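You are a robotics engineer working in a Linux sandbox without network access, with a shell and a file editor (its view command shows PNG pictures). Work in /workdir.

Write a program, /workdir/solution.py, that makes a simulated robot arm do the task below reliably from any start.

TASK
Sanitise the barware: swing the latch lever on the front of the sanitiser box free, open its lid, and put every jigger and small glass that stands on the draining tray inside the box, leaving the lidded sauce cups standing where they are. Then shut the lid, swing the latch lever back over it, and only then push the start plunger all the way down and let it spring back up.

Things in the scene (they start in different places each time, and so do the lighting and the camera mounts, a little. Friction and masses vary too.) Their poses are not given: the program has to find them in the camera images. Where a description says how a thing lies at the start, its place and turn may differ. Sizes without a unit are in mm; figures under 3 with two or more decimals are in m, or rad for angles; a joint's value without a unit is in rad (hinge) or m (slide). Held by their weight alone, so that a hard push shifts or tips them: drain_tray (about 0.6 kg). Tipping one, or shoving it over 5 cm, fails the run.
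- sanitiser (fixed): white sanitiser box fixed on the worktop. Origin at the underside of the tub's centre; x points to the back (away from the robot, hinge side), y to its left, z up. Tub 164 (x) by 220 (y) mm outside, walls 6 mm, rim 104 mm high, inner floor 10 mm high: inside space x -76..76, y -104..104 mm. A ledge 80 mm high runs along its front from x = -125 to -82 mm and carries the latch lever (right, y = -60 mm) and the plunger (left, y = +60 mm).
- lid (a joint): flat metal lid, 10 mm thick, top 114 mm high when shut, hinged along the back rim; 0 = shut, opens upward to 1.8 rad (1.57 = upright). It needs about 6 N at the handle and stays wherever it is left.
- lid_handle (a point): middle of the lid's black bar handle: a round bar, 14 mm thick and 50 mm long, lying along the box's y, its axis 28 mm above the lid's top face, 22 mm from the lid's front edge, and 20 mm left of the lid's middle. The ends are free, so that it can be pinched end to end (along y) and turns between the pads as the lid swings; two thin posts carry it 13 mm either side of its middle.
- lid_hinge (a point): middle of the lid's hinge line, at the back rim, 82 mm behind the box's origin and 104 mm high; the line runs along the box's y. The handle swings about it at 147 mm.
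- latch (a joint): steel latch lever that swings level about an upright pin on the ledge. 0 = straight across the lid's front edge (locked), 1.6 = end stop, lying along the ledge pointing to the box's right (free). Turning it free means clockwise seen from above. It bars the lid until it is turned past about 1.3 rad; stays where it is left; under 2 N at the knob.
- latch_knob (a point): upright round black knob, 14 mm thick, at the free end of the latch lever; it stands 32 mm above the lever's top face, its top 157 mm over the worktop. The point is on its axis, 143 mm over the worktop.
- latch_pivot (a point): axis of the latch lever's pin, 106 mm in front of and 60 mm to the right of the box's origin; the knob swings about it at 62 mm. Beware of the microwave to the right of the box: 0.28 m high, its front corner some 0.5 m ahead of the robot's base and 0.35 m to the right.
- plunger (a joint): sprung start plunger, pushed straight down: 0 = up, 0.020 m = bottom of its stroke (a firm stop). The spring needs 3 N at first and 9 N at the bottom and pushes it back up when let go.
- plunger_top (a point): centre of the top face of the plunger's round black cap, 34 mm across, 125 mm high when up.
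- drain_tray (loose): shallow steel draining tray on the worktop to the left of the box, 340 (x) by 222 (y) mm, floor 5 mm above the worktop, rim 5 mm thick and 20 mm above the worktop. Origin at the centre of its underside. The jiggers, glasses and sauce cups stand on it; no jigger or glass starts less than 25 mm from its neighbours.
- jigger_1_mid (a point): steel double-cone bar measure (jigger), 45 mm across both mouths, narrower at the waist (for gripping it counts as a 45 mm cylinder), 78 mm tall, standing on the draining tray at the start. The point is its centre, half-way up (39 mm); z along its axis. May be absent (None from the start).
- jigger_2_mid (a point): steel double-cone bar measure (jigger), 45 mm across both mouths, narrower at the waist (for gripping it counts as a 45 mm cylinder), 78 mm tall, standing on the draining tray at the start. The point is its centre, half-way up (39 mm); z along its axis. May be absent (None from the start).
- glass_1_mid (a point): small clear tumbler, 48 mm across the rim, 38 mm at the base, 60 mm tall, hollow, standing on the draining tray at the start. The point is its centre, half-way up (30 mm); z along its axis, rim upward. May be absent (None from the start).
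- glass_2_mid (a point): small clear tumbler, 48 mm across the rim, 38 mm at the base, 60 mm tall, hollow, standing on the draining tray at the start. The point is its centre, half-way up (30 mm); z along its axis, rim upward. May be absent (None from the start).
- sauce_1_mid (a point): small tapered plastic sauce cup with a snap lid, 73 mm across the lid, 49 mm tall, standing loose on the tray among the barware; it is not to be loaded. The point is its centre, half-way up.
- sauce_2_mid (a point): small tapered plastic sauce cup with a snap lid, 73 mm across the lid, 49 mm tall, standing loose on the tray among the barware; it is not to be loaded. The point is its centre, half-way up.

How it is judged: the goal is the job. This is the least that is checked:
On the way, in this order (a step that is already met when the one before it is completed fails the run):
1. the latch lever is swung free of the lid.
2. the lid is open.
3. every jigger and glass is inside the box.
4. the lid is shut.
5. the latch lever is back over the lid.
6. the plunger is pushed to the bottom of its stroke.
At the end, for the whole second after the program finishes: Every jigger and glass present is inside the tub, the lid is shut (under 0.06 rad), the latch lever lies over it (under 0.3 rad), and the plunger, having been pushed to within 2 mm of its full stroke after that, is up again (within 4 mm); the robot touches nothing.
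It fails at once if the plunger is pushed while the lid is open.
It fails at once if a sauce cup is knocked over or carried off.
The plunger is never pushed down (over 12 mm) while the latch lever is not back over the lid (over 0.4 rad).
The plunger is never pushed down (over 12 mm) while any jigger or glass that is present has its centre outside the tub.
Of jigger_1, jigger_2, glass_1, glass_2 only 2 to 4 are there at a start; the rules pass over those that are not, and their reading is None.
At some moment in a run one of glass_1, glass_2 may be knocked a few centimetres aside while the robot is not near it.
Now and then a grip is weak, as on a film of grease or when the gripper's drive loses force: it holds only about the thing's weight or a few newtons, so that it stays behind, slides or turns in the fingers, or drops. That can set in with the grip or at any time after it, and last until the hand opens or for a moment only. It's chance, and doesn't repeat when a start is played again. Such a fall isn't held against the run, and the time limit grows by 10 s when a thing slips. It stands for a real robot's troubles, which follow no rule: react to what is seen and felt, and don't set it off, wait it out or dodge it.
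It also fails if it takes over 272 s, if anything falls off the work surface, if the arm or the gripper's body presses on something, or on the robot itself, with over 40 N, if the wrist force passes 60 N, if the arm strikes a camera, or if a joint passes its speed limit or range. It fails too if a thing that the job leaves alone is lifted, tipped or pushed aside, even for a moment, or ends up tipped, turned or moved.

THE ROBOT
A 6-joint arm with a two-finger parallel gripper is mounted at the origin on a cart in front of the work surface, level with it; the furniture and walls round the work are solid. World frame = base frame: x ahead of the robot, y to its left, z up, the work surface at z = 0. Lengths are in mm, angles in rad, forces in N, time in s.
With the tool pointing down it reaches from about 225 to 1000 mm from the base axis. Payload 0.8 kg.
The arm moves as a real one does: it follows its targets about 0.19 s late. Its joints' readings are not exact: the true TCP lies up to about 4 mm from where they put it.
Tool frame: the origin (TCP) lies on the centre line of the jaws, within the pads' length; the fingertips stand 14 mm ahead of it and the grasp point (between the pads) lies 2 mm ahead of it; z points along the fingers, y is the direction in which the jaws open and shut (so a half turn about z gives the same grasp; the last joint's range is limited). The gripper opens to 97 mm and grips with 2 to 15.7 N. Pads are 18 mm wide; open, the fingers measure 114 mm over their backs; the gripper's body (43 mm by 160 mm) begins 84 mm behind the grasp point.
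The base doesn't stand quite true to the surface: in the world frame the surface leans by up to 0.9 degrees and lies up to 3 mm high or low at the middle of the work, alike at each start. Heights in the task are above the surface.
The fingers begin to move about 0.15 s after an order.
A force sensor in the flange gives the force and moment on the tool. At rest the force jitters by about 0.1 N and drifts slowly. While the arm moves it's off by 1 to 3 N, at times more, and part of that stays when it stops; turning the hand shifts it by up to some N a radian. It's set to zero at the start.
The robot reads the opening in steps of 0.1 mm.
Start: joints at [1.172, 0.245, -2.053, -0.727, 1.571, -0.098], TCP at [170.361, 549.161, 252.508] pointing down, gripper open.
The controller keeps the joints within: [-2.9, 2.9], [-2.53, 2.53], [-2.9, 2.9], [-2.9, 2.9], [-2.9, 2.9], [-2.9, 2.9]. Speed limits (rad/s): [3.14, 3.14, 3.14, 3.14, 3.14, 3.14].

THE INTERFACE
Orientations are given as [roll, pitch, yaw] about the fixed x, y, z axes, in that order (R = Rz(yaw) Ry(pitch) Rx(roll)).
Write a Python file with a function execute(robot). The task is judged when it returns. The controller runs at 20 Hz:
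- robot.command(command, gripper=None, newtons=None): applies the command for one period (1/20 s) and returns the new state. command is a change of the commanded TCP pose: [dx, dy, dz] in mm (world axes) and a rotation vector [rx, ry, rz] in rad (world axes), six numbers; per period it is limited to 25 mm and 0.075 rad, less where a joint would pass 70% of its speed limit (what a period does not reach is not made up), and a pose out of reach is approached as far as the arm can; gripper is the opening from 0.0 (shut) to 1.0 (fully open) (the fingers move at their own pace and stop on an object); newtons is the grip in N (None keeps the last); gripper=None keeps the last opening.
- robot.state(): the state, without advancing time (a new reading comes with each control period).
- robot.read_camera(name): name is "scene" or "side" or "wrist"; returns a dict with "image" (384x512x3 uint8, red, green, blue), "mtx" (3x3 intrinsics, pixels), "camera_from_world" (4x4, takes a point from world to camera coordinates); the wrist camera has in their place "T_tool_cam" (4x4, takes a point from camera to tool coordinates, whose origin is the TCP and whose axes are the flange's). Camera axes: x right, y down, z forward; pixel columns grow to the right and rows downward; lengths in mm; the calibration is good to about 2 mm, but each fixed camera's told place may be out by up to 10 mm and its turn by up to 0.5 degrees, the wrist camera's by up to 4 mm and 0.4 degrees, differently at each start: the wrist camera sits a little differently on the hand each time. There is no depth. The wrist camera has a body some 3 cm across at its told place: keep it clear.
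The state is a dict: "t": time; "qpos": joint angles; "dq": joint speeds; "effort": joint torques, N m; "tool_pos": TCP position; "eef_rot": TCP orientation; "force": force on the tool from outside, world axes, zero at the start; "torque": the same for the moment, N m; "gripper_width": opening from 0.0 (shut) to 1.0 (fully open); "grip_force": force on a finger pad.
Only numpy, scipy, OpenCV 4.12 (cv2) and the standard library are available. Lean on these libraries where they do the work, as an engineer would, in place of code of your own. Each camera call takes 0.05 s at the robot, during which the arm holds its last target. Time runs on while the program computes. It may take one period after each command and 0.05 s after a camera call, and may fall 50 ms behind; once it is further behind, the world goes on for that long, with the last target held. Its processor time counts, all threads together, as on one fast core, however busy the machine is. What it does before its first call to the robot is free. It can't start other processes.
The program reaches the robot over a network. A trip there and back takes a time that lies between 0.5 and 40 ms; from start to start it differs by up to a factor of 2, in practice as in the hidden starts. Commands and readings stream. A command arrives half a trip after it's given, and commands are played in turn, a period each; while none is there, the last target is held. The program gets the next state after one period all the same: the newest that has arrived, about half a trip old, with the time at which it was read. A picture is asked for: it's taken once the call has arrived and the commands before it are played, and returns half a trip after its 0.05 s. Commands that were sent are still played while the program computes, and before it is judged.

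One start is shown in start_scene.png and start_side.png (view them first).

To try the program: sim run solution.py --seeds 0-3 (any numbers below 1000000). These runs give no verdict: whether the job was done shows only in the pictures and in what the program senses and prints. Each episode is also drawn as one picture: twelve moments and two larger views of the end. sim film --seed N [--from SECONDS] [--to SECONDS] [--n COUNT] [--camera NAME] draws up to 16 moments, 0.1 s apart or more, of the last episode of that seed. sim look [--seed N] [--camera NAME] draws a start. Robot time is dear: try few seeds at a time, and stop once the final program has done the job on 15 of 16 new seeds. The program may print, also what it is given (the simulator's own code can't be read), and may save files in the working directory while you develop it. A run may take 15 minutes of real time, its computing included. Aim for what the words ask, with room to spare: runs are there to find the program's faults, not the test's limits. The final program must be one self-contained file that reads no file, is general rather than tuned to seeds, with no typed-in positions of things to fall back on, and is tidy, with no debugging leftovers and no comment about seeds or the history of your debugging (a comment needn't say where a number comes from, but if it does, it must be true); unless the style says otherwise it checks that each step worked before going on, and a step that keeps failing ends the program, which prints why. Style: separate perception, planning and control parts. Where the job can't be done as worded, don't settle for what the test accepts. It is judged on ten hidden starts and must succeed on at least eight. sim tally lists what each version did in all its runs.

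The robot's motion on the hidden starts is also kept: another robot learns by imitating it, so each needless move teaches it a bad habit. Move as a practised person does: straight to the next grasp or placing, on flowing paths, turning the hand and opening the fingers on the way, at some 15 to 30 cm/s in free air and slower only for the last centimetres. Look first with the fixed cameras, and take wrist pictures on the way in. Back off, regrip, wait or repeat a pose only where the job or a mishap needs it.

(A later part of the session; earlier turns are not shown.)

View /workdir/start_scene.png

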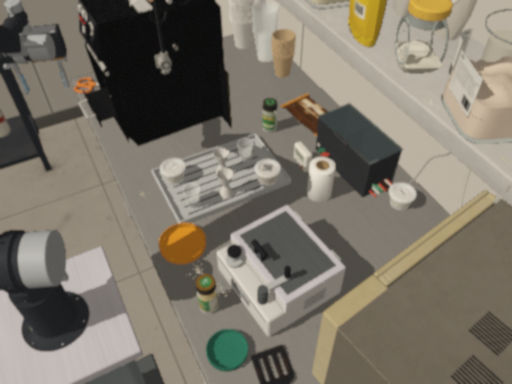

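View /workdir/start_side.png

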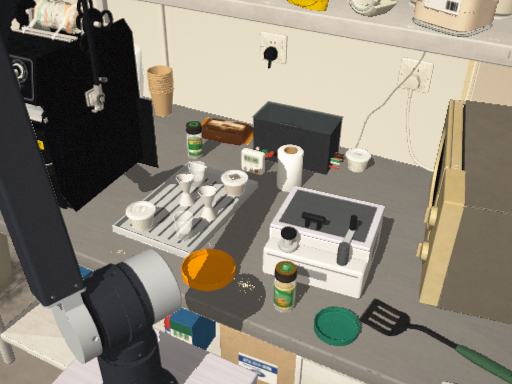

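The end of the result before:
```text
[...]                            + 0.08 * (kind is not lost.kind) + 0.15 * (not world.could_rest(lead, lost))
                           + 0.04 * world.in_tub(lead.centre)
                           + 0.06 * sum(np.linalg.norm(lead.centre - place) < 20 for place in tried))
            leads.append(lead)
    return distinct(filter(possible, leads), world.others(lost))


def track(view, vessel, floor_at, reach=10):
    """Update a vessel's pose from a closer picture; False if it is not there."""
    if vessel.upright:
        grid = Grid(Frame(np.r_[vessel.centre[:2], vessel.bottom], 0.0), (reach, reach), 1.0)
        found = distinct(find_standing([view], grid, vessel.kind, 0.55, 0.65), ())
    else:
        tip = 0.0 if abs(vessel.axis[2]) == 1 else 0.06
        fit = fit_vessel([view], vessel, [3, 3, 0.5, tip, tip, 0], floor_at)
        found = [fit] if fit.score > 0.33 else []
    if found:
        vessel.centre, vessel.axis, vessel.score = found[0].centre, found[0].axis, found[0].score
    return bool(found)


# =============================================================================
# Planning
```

```bash
cd /workdir; sim run solution.py --seeds 100-103
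```

```text
seed 100: ran (55.9 s)
  peaks (forces smoothed over 0.04 s; joint_speed as a share of its limit): {'wrist_N': 29.57, 'joint_speed': 0.34}
  printed:
    A glass has moved by 34 mm.
    Done: loaded jigger, glass, glass, jigger; lid at 0.01 rad, latch at 0.07 rad, plunger pushed and back up.
seed 101: ran (42.18 s)
  peaks (forces smoothed over 0.04 s; joint_speed as a share of its limit): {'wrist_N': 27.71, 'joint_speed': 0.35}
  printed:
    Done: loaded jigger, glass; lid at -0.01 rad, latch at 0.09 rad, plunger pushed and back up.
seed 102: ran (57.97 s, 0.14 s of it while the program computed)
  peaks (forces smoothed over 0.04 s; joint_speed as a share of its limit): {'wrist_N': 27.58, 'joint_speed': 0.44}
  printed:
    A glass has moved by 42 mm.
    Done: loaded jigger, glass, glass, jigger; lid at 0.00 rad, latch at 0.10 rad, plunger pushed and back up.
seed 103: ran (48.23 s, 0.13 s of it while the program computed)
  peaks (forces smoothed over 0.04 s; joint_speed as a share of its limit): {'wrist_N': 31.0, 'joint_speed': 0.35}
  printed:
    Done: loaded glass, jigger, jigger; lid at 0.00 rad, latch at 0.12 rad, plunger pushed and back up.
seed 100 drawn, picture: /workdir/pics/film_54_100.png
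seed 101 drawn, picture: /workdir/pics/film_54_101.png
seed 102 drawn, picture: /workdir/pics/film_54_102.png
seed 103 drawn, picture: /workdir/pics/film_54_103.png
4 run
```

View /workdir/pics/film_54_100.png

View /workdir/pics/film_54_101.png

View /workdir/pics/film_54_102.png

View /workdir/pics/film_54_103.png

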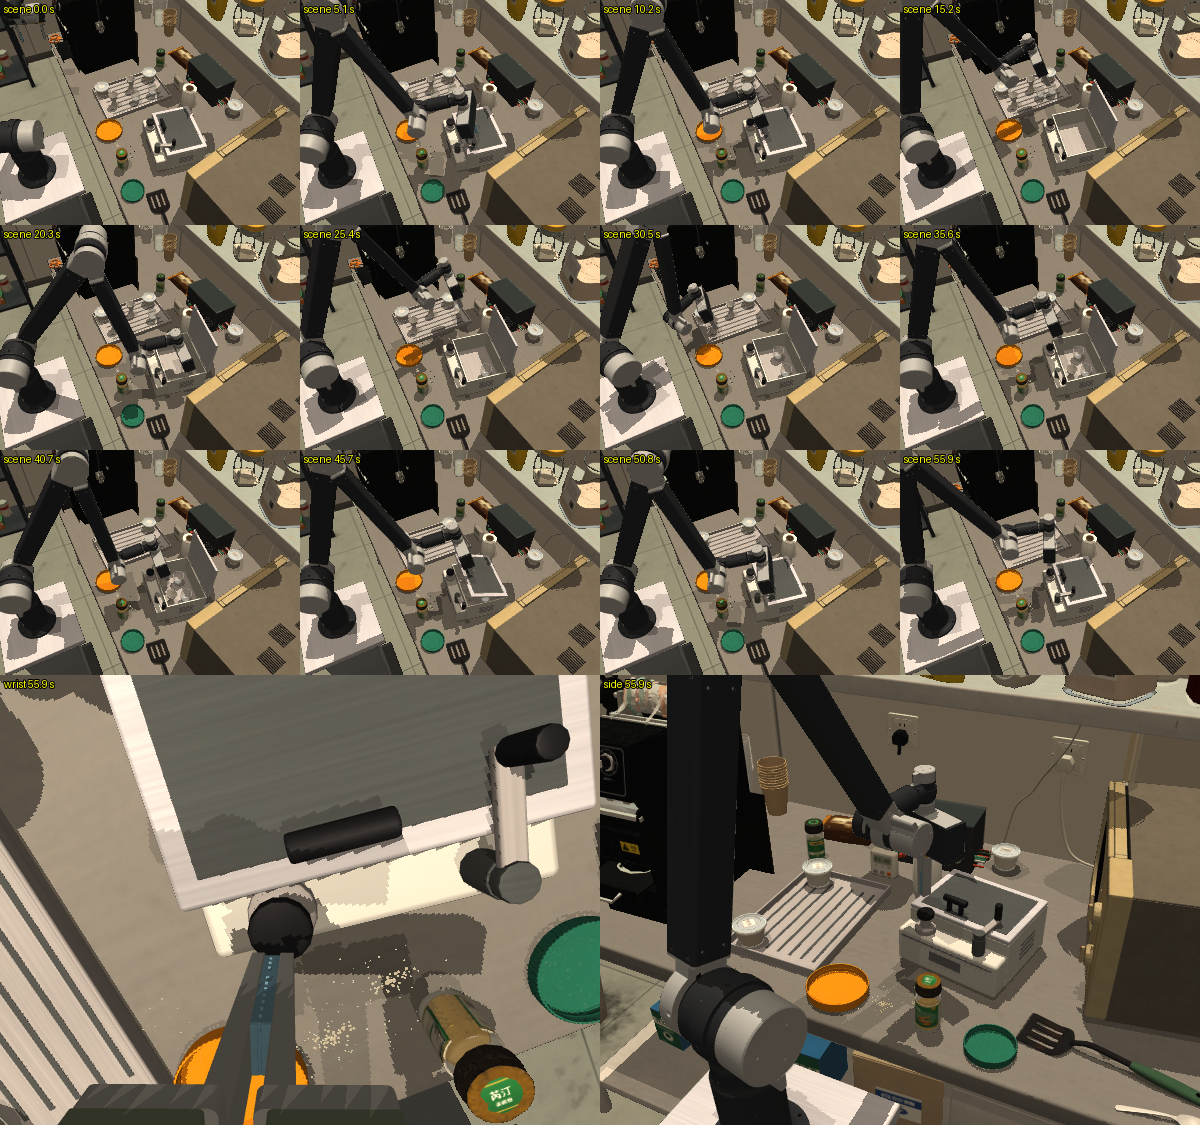

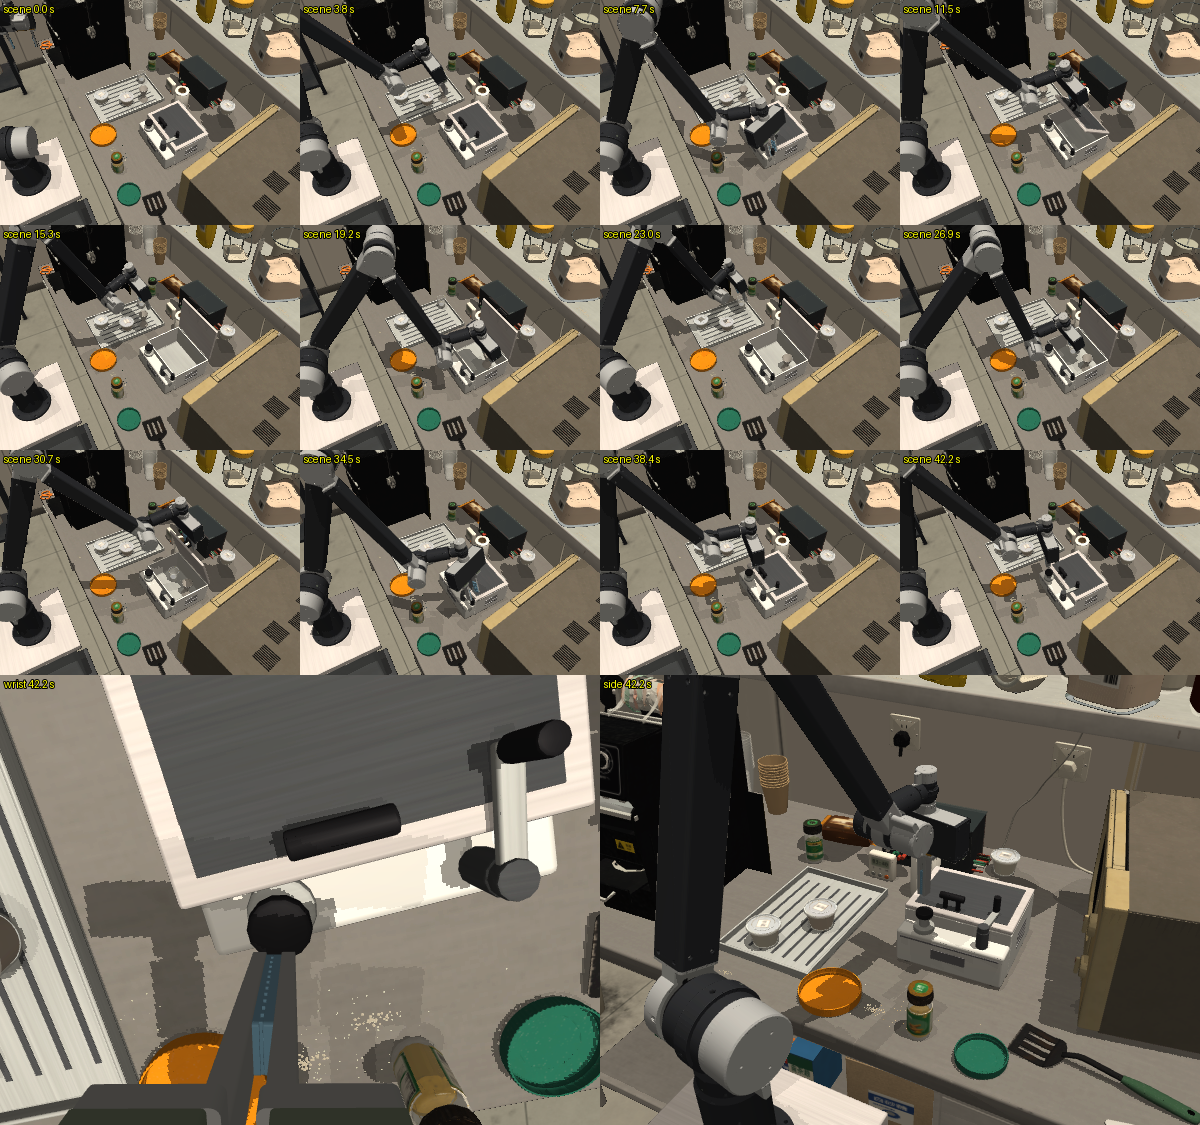

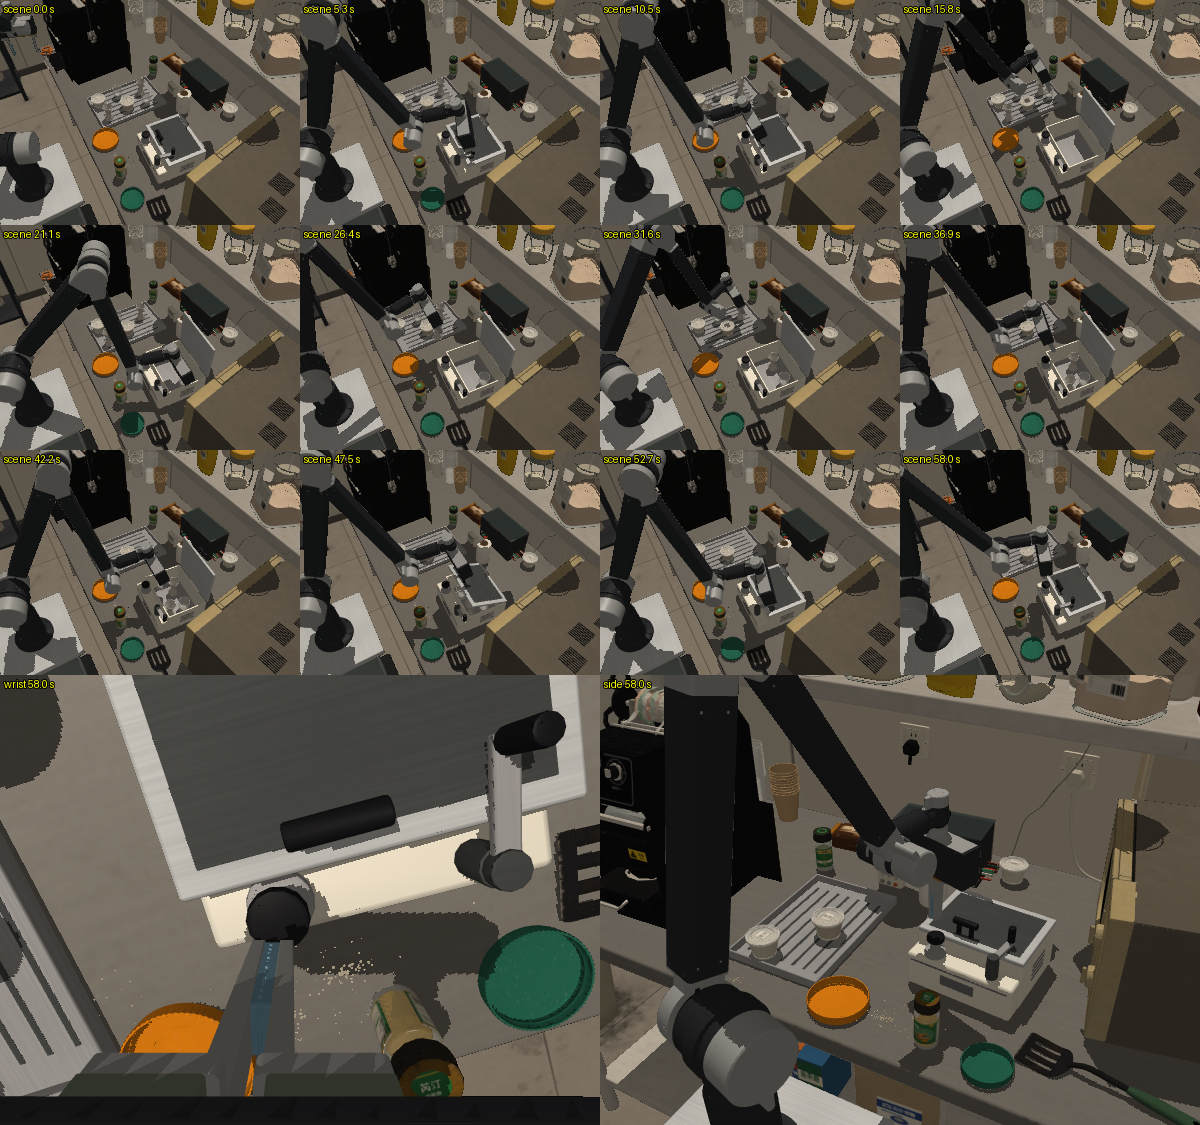

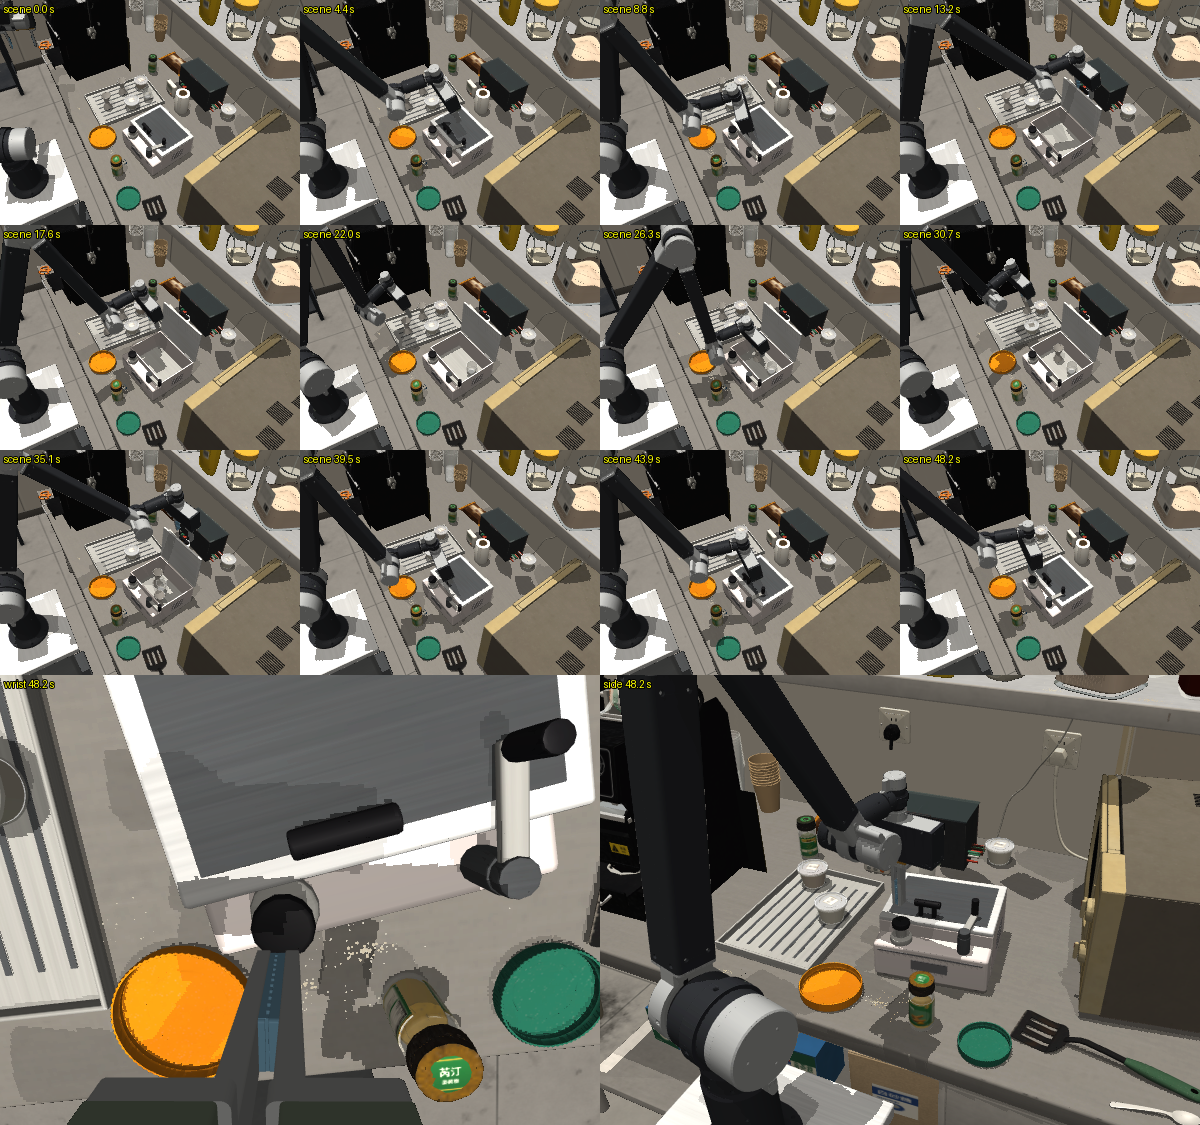

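```bash
cd /workdir; sim run solution.py --seeds 104-109
```

```text
seed 104: ran (42.18 s, 0.06 s of it while the program computed)
  peaks (forces smoothed over 0.04 s; joint_speed as a share of its limit): {'wrist_N': 27.41, 'joint_speed': 0.34}
  printed:
    Done: loaded jigger, glass; lid at -0.02 rad, latch at 0.03 rad, plunger pushed and back up.
seed 105: ran (50.12 s, 0.07 s of it while the program computed)
  peaks (forces smoothed over 0.04 s; joint_speed as a share of its limit): {'wrist_N': 28.82, 'joint_speed': 0.34}
  printed:
    A glass has moved by 43 mm.
    Done: loaded glass, jigger, glass; lid at -0.01 rad, latch at 0.09 rad, plunger pushed and back up.
seed 106: ran (42.76 s, 0.2 s of it while the program computed)
  peaks (forces smoothed over 0.04 s; joint_speed as a share of its limit): {'wrist_N': 30.15, 'joint_speed': 0.33}
  printed:
    Done: loaded jigger, glass; lid at -0.02 rad, latch at 0.09 rad, plunger pushed and back up.
seed 107: ran (42.04 s, 0.12 s of it while the program computed)
  peaks (forces smoothed over 0.04 s; joint_speed as a share of its limit): {'wrist_N': 27.81, 'joint_speed': 0.34}
  printed:
    Done: loaded jigger, jigger; lid at -0.02 rad, latch at 0.12 rad, plunger pushed and back up.
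seed 108: ran (41.91 s, 0.19 s of it while the program computed)
  peaks (forces smoothed over 0.04 s; joint_speed as a share of its limit): {'wrist_N': 30.11, 'joint_speed': 0.33}
  printed:
    Done: loaded jigger, jigger; lid at -0.01 rad, latch at 0.04 rad, plunger pushed and back up.
seed 109: ran (42.68 s, 0.17 s of it while the program computed)
  peaks (forces smoothed over 0.04 s; joint_speed as a share of its limit): {'wrist_N': 28.39, 'joint_speed': 0.34}
  printed:
    Done: loaded glass, jigger; lid at -0.01 rad, latch at 0.11 rad, plunger pushed and back up.
seed 104 drawn, picture: /workdir/pics/film_60_104.png
seed 105 drawn, picture: /workdir/pics/film_60_105.png
seed 106 drawn, picture: /workdir/pics/film_60_106.png
seed 107 drawn, picture: /workdir/pics/film_60_107.png
seed 108 drawn, picture: /workdir/pics/film_60_108.png
seed 109 drawn, picture: /workdir/pics/film_60_109.png
6 run
```

```bash
cd /workdir; cat > dev/ends.py <<E
import cv2,sys,numpy as np
o=[]
for f in sys.argv[1:]:
    im=cv2.imread(f);o.append(np.hstack([cv2.resize(im[830:1050,700:1100],None,fx=1.6,fy=1.6,interpolation=cv2.INTER_CUBIC),cv2.resize(im[60:170,75:175],(320,352),interpolation=cv2.INTER_CUBIC)]))
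cv2.imwrite('pics/a.png',np.vstack([np.hstack(o[i:i+2]) for i in range(0,len(o),2)]))
E
python3 dev/ends.py pics/film_60_10[4-9].png
```

View /workdir/pics/a.png

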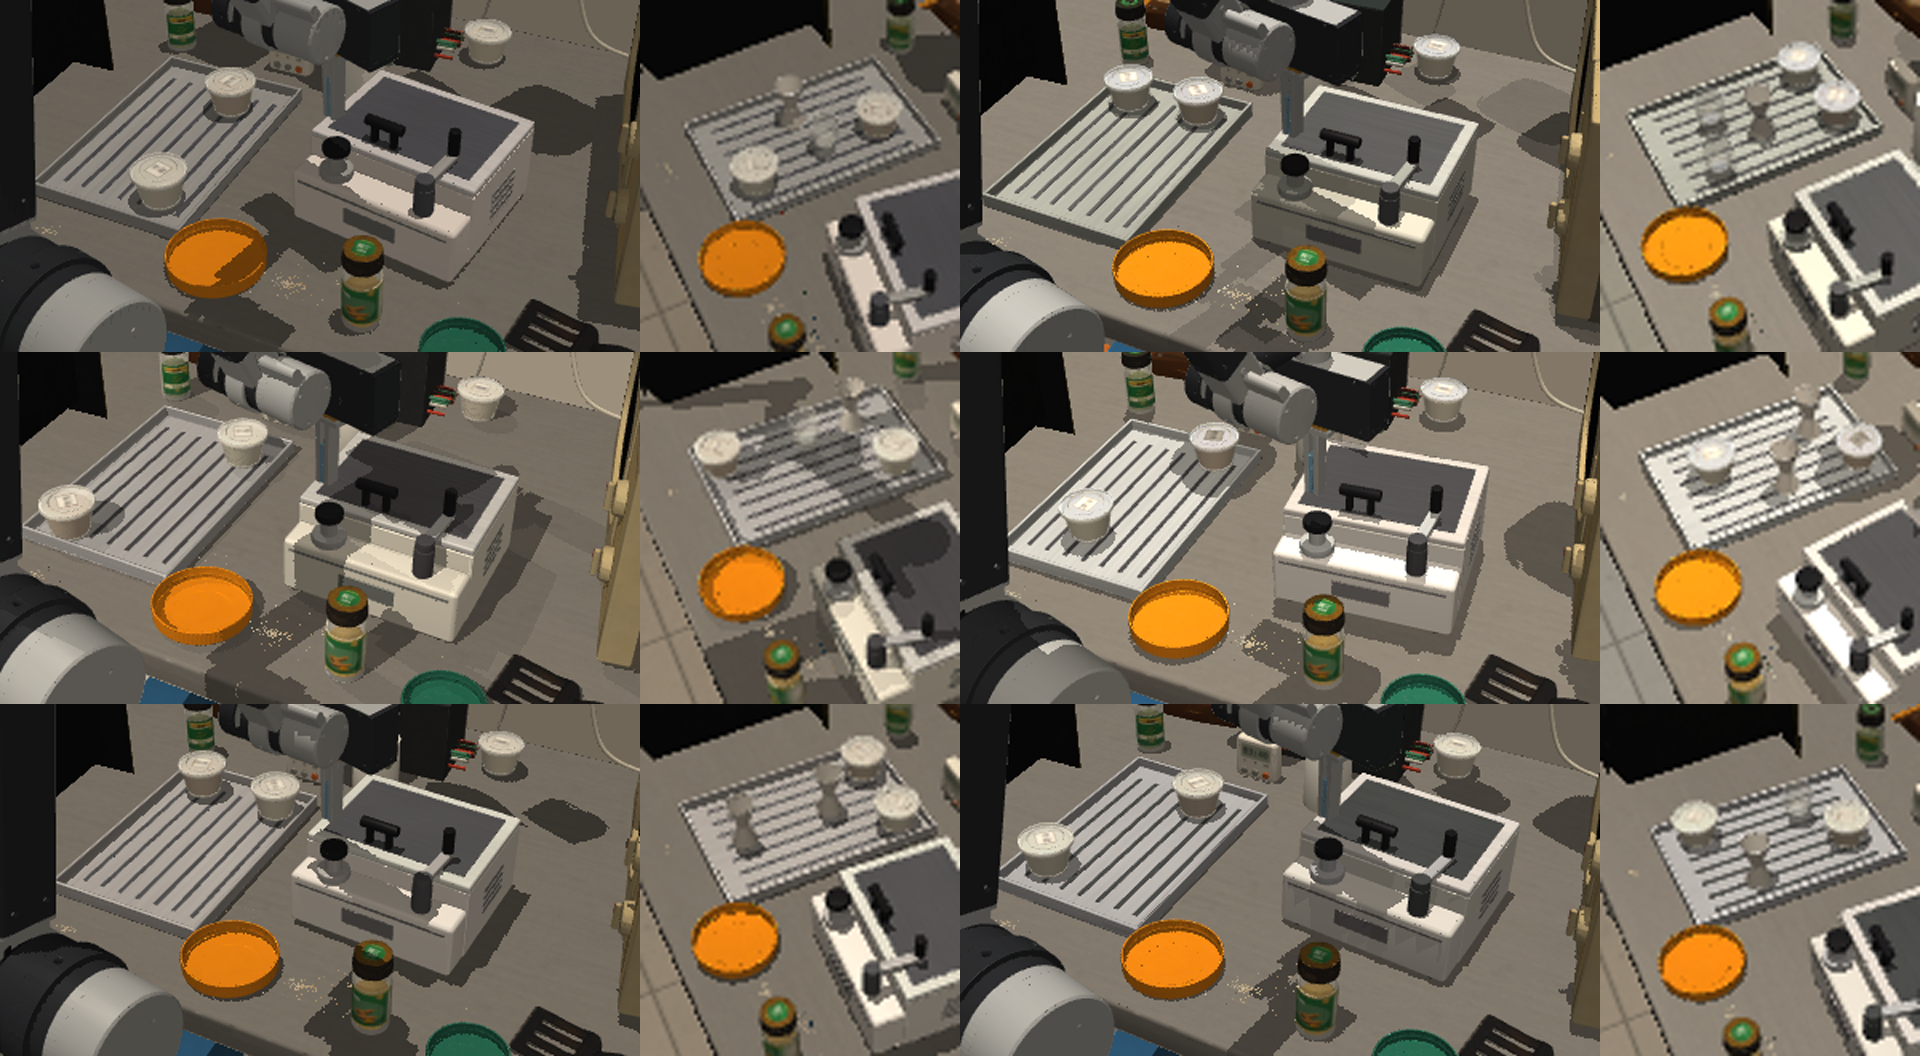

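```bash
cd /workdir; sim run solution.py --seeds 110-115; python3 dev/ends.py pics/film_*_11[0-5].png
```

View /workdir/pics/a.png

```text
seed 110: ran (41.69 s, 0.14 s of it while the program computed)
  peaks (forces smoothed over 0.04 s; joint_speed as a share of its limit): {'wrist_N': 30.2, 'joint_speed': 0.33}
  printed:
    Done: loaded jigger, glass; lid at -0.01 rad, latch at 0.12 rad, plunger pushed and back up.
seed 111: ran (43.05 s, 0.17 s of it while the program computed)
  peaks (forces smoothed over 0.04 s; joint_speed as a share of its limit): {'wrist_N': 30.81, 'joint_speed': 0.34}
  printed:
    Done: loaded jigger, glass; lid at -0.03 rad, latch at 0.10 rad, plunger pushed and back up.
seed 112: ran (42.43 s, 0.13 s of it while the program computed)
  peaks (forces smoothed over 0.04 s; joint_speed as a share of its limit): {'wrist_N': 27.51, 'joint_speed': 0.34}
  printed:
    Done: loaded jigger, glass; lid at -0.01 rad, latch at 0.09 rad, plunger pushed and back up.
seed 113: ran (51.69 s, 0.2 s of it while the program computed)
  peaks (forces smoothed over 0.04 s; joint_speed as a share of its limit): {'wrist_N': 32.24, 'joint_speed': 0.35}
  printed:
    Done: loaded jigger, jigger, glass; lid at -0.01 rad, latch at 0.12 rad, plunger pushed and back up.
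seed 114: ran (42.6 s, 0.14 s of it while the program computed)
  peaks (forces smoothed over 0.04 s; joint_speed as a share of its limit): {'wrist_N': 31.96, 'joint_speed': 0.33}
  printed:
    Done: loaded jigger, glass; lid at -0.01 rad, latch at 0.10 rad, plunger pushed and back up.
seed 115: ran (48.55 s, 0.15 s of it while the program computed)
  peaks (forces smoothed over 0.04 s; joint_speed as a share of its limit): {'wrist_N': 30.45, 'joint_speed': 0.34}
  printed:
    Done: loaded jigger, glass, glass; lid at -0.02 rad, latch at 0.06 rad, plunger pushed and back up.
seed 110 drawn, picture: /workdir/pics/film_66_110.png
seed 111 drawn, picture: /workdir/pics/film_66_111.png
seed 112 drawn, picture: /workdir/pics/film_66_112.png
seed 113 drawn, picture: /workdir/pics/film_66_113.png
seed 114 drawn, picture: /workdir/pics/film_66_114.png
seed 115 drawn, picture: /workdir/pics/film_66_115.png
6 run
```

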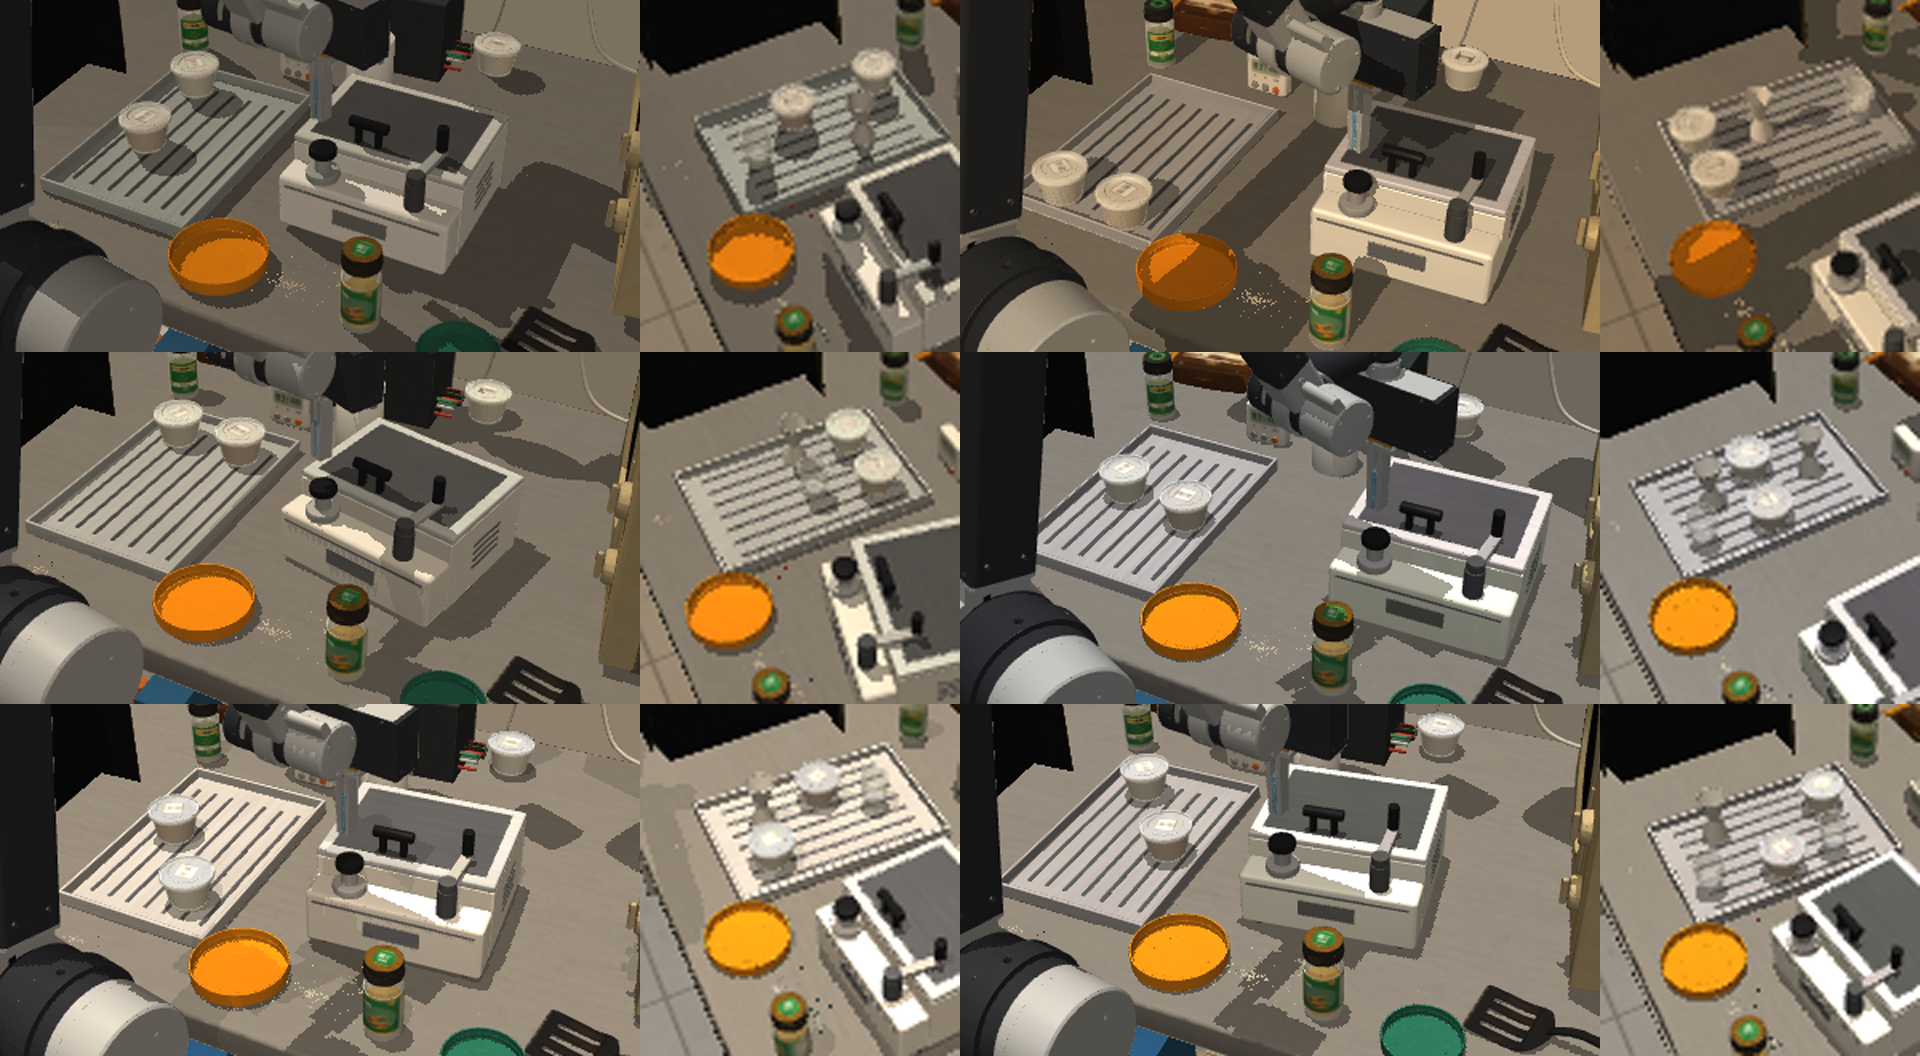

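```bash
cd /workdir; sim tally; grep -nE "open\(|^import|^from" solution.py; wc -l solution.py
```

```text
versions 1-2: 12 runs
version 3, dev/sol_dev.py: 1 runs, on seeds 3; peak wrist force 18 N, highest fall 0 mm, largest shift of a thing to be left alone 0 mm
version 4, dev/sol_dev.py: 2 runs, on seeds 2-3; peak wrist force 32 N, highest fall 0 mm, largest shift of a thing to be left alone 0 mm
version 5, dev/sol_dev.py: 2 runs, on seeds 2-3; peak wrist force 31 N, highest fall 0 mm, largest shift of a thing to be left alone 0 mm
version 6, dev/sol_dev.py: 4 runs, on seeds 4-7; peak wrist force 41 N, highest fall 0 mm, largest shift of a thing to be left alone 0 mm
version 7, dev/drops.py: 4 runs, on seeds 10-13; peak wrist force 44 N, highest fall 106 mm, largest shift of a thing to be left alone 2 mm
version 8, dev/drops.py: 4 runs, on seeds 10-13; peak wrist force 49 N, highest fall 97 mm, largest shift of a thing to be left alone 0 mm
version 9, dev/drops.py: 4 runs, on seeds 10,12,14-15; peak wrist force 0 N, highest fall 0 mm, largest shift of a thing to be left alone 0 mm
version 10, dev/drops.py: 4 runs, on seeds 10,12,14-15; peak wrist force 31 N, highest fall 97 mm, largest shift of a thing to be left alone 2 mm
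version 11, dev/sol_dev.py: 8 runs, on seeds 15-22; peak wrist force 32 N, highest fall 0 mm, largest shift of a thing to be left alone 0 mm
version 12, dev/weak.py: 4 runs, on seeds 21,23-25; peak wrist force 62 N, highest fall 0 mm, largest shift of a thing to be left alone 0 mm
version 13, dev/weak.py: 1 runs, on seeds 21; peak wrist force 29 N, highest fall 0 mm, largest shift of a thing to be left alone 0 mm
version 14, solution.py as it stands: 16 runs, on seeds 100-115; peak wrist force 32 N, highest fall 0 mm, largest shift of a thing to be left alone 0 mm
6:import itertools
7:from collections import deque
8:from contextlib import contextmanager
9:from dataclasses import dataclass, field
10:from functools import cached_property
12:import cv2
13:import numpy as np
14:from scipy.optimize import least_squares
15:from scipy.spatial.transform import Rotation
1438 solution.py
```

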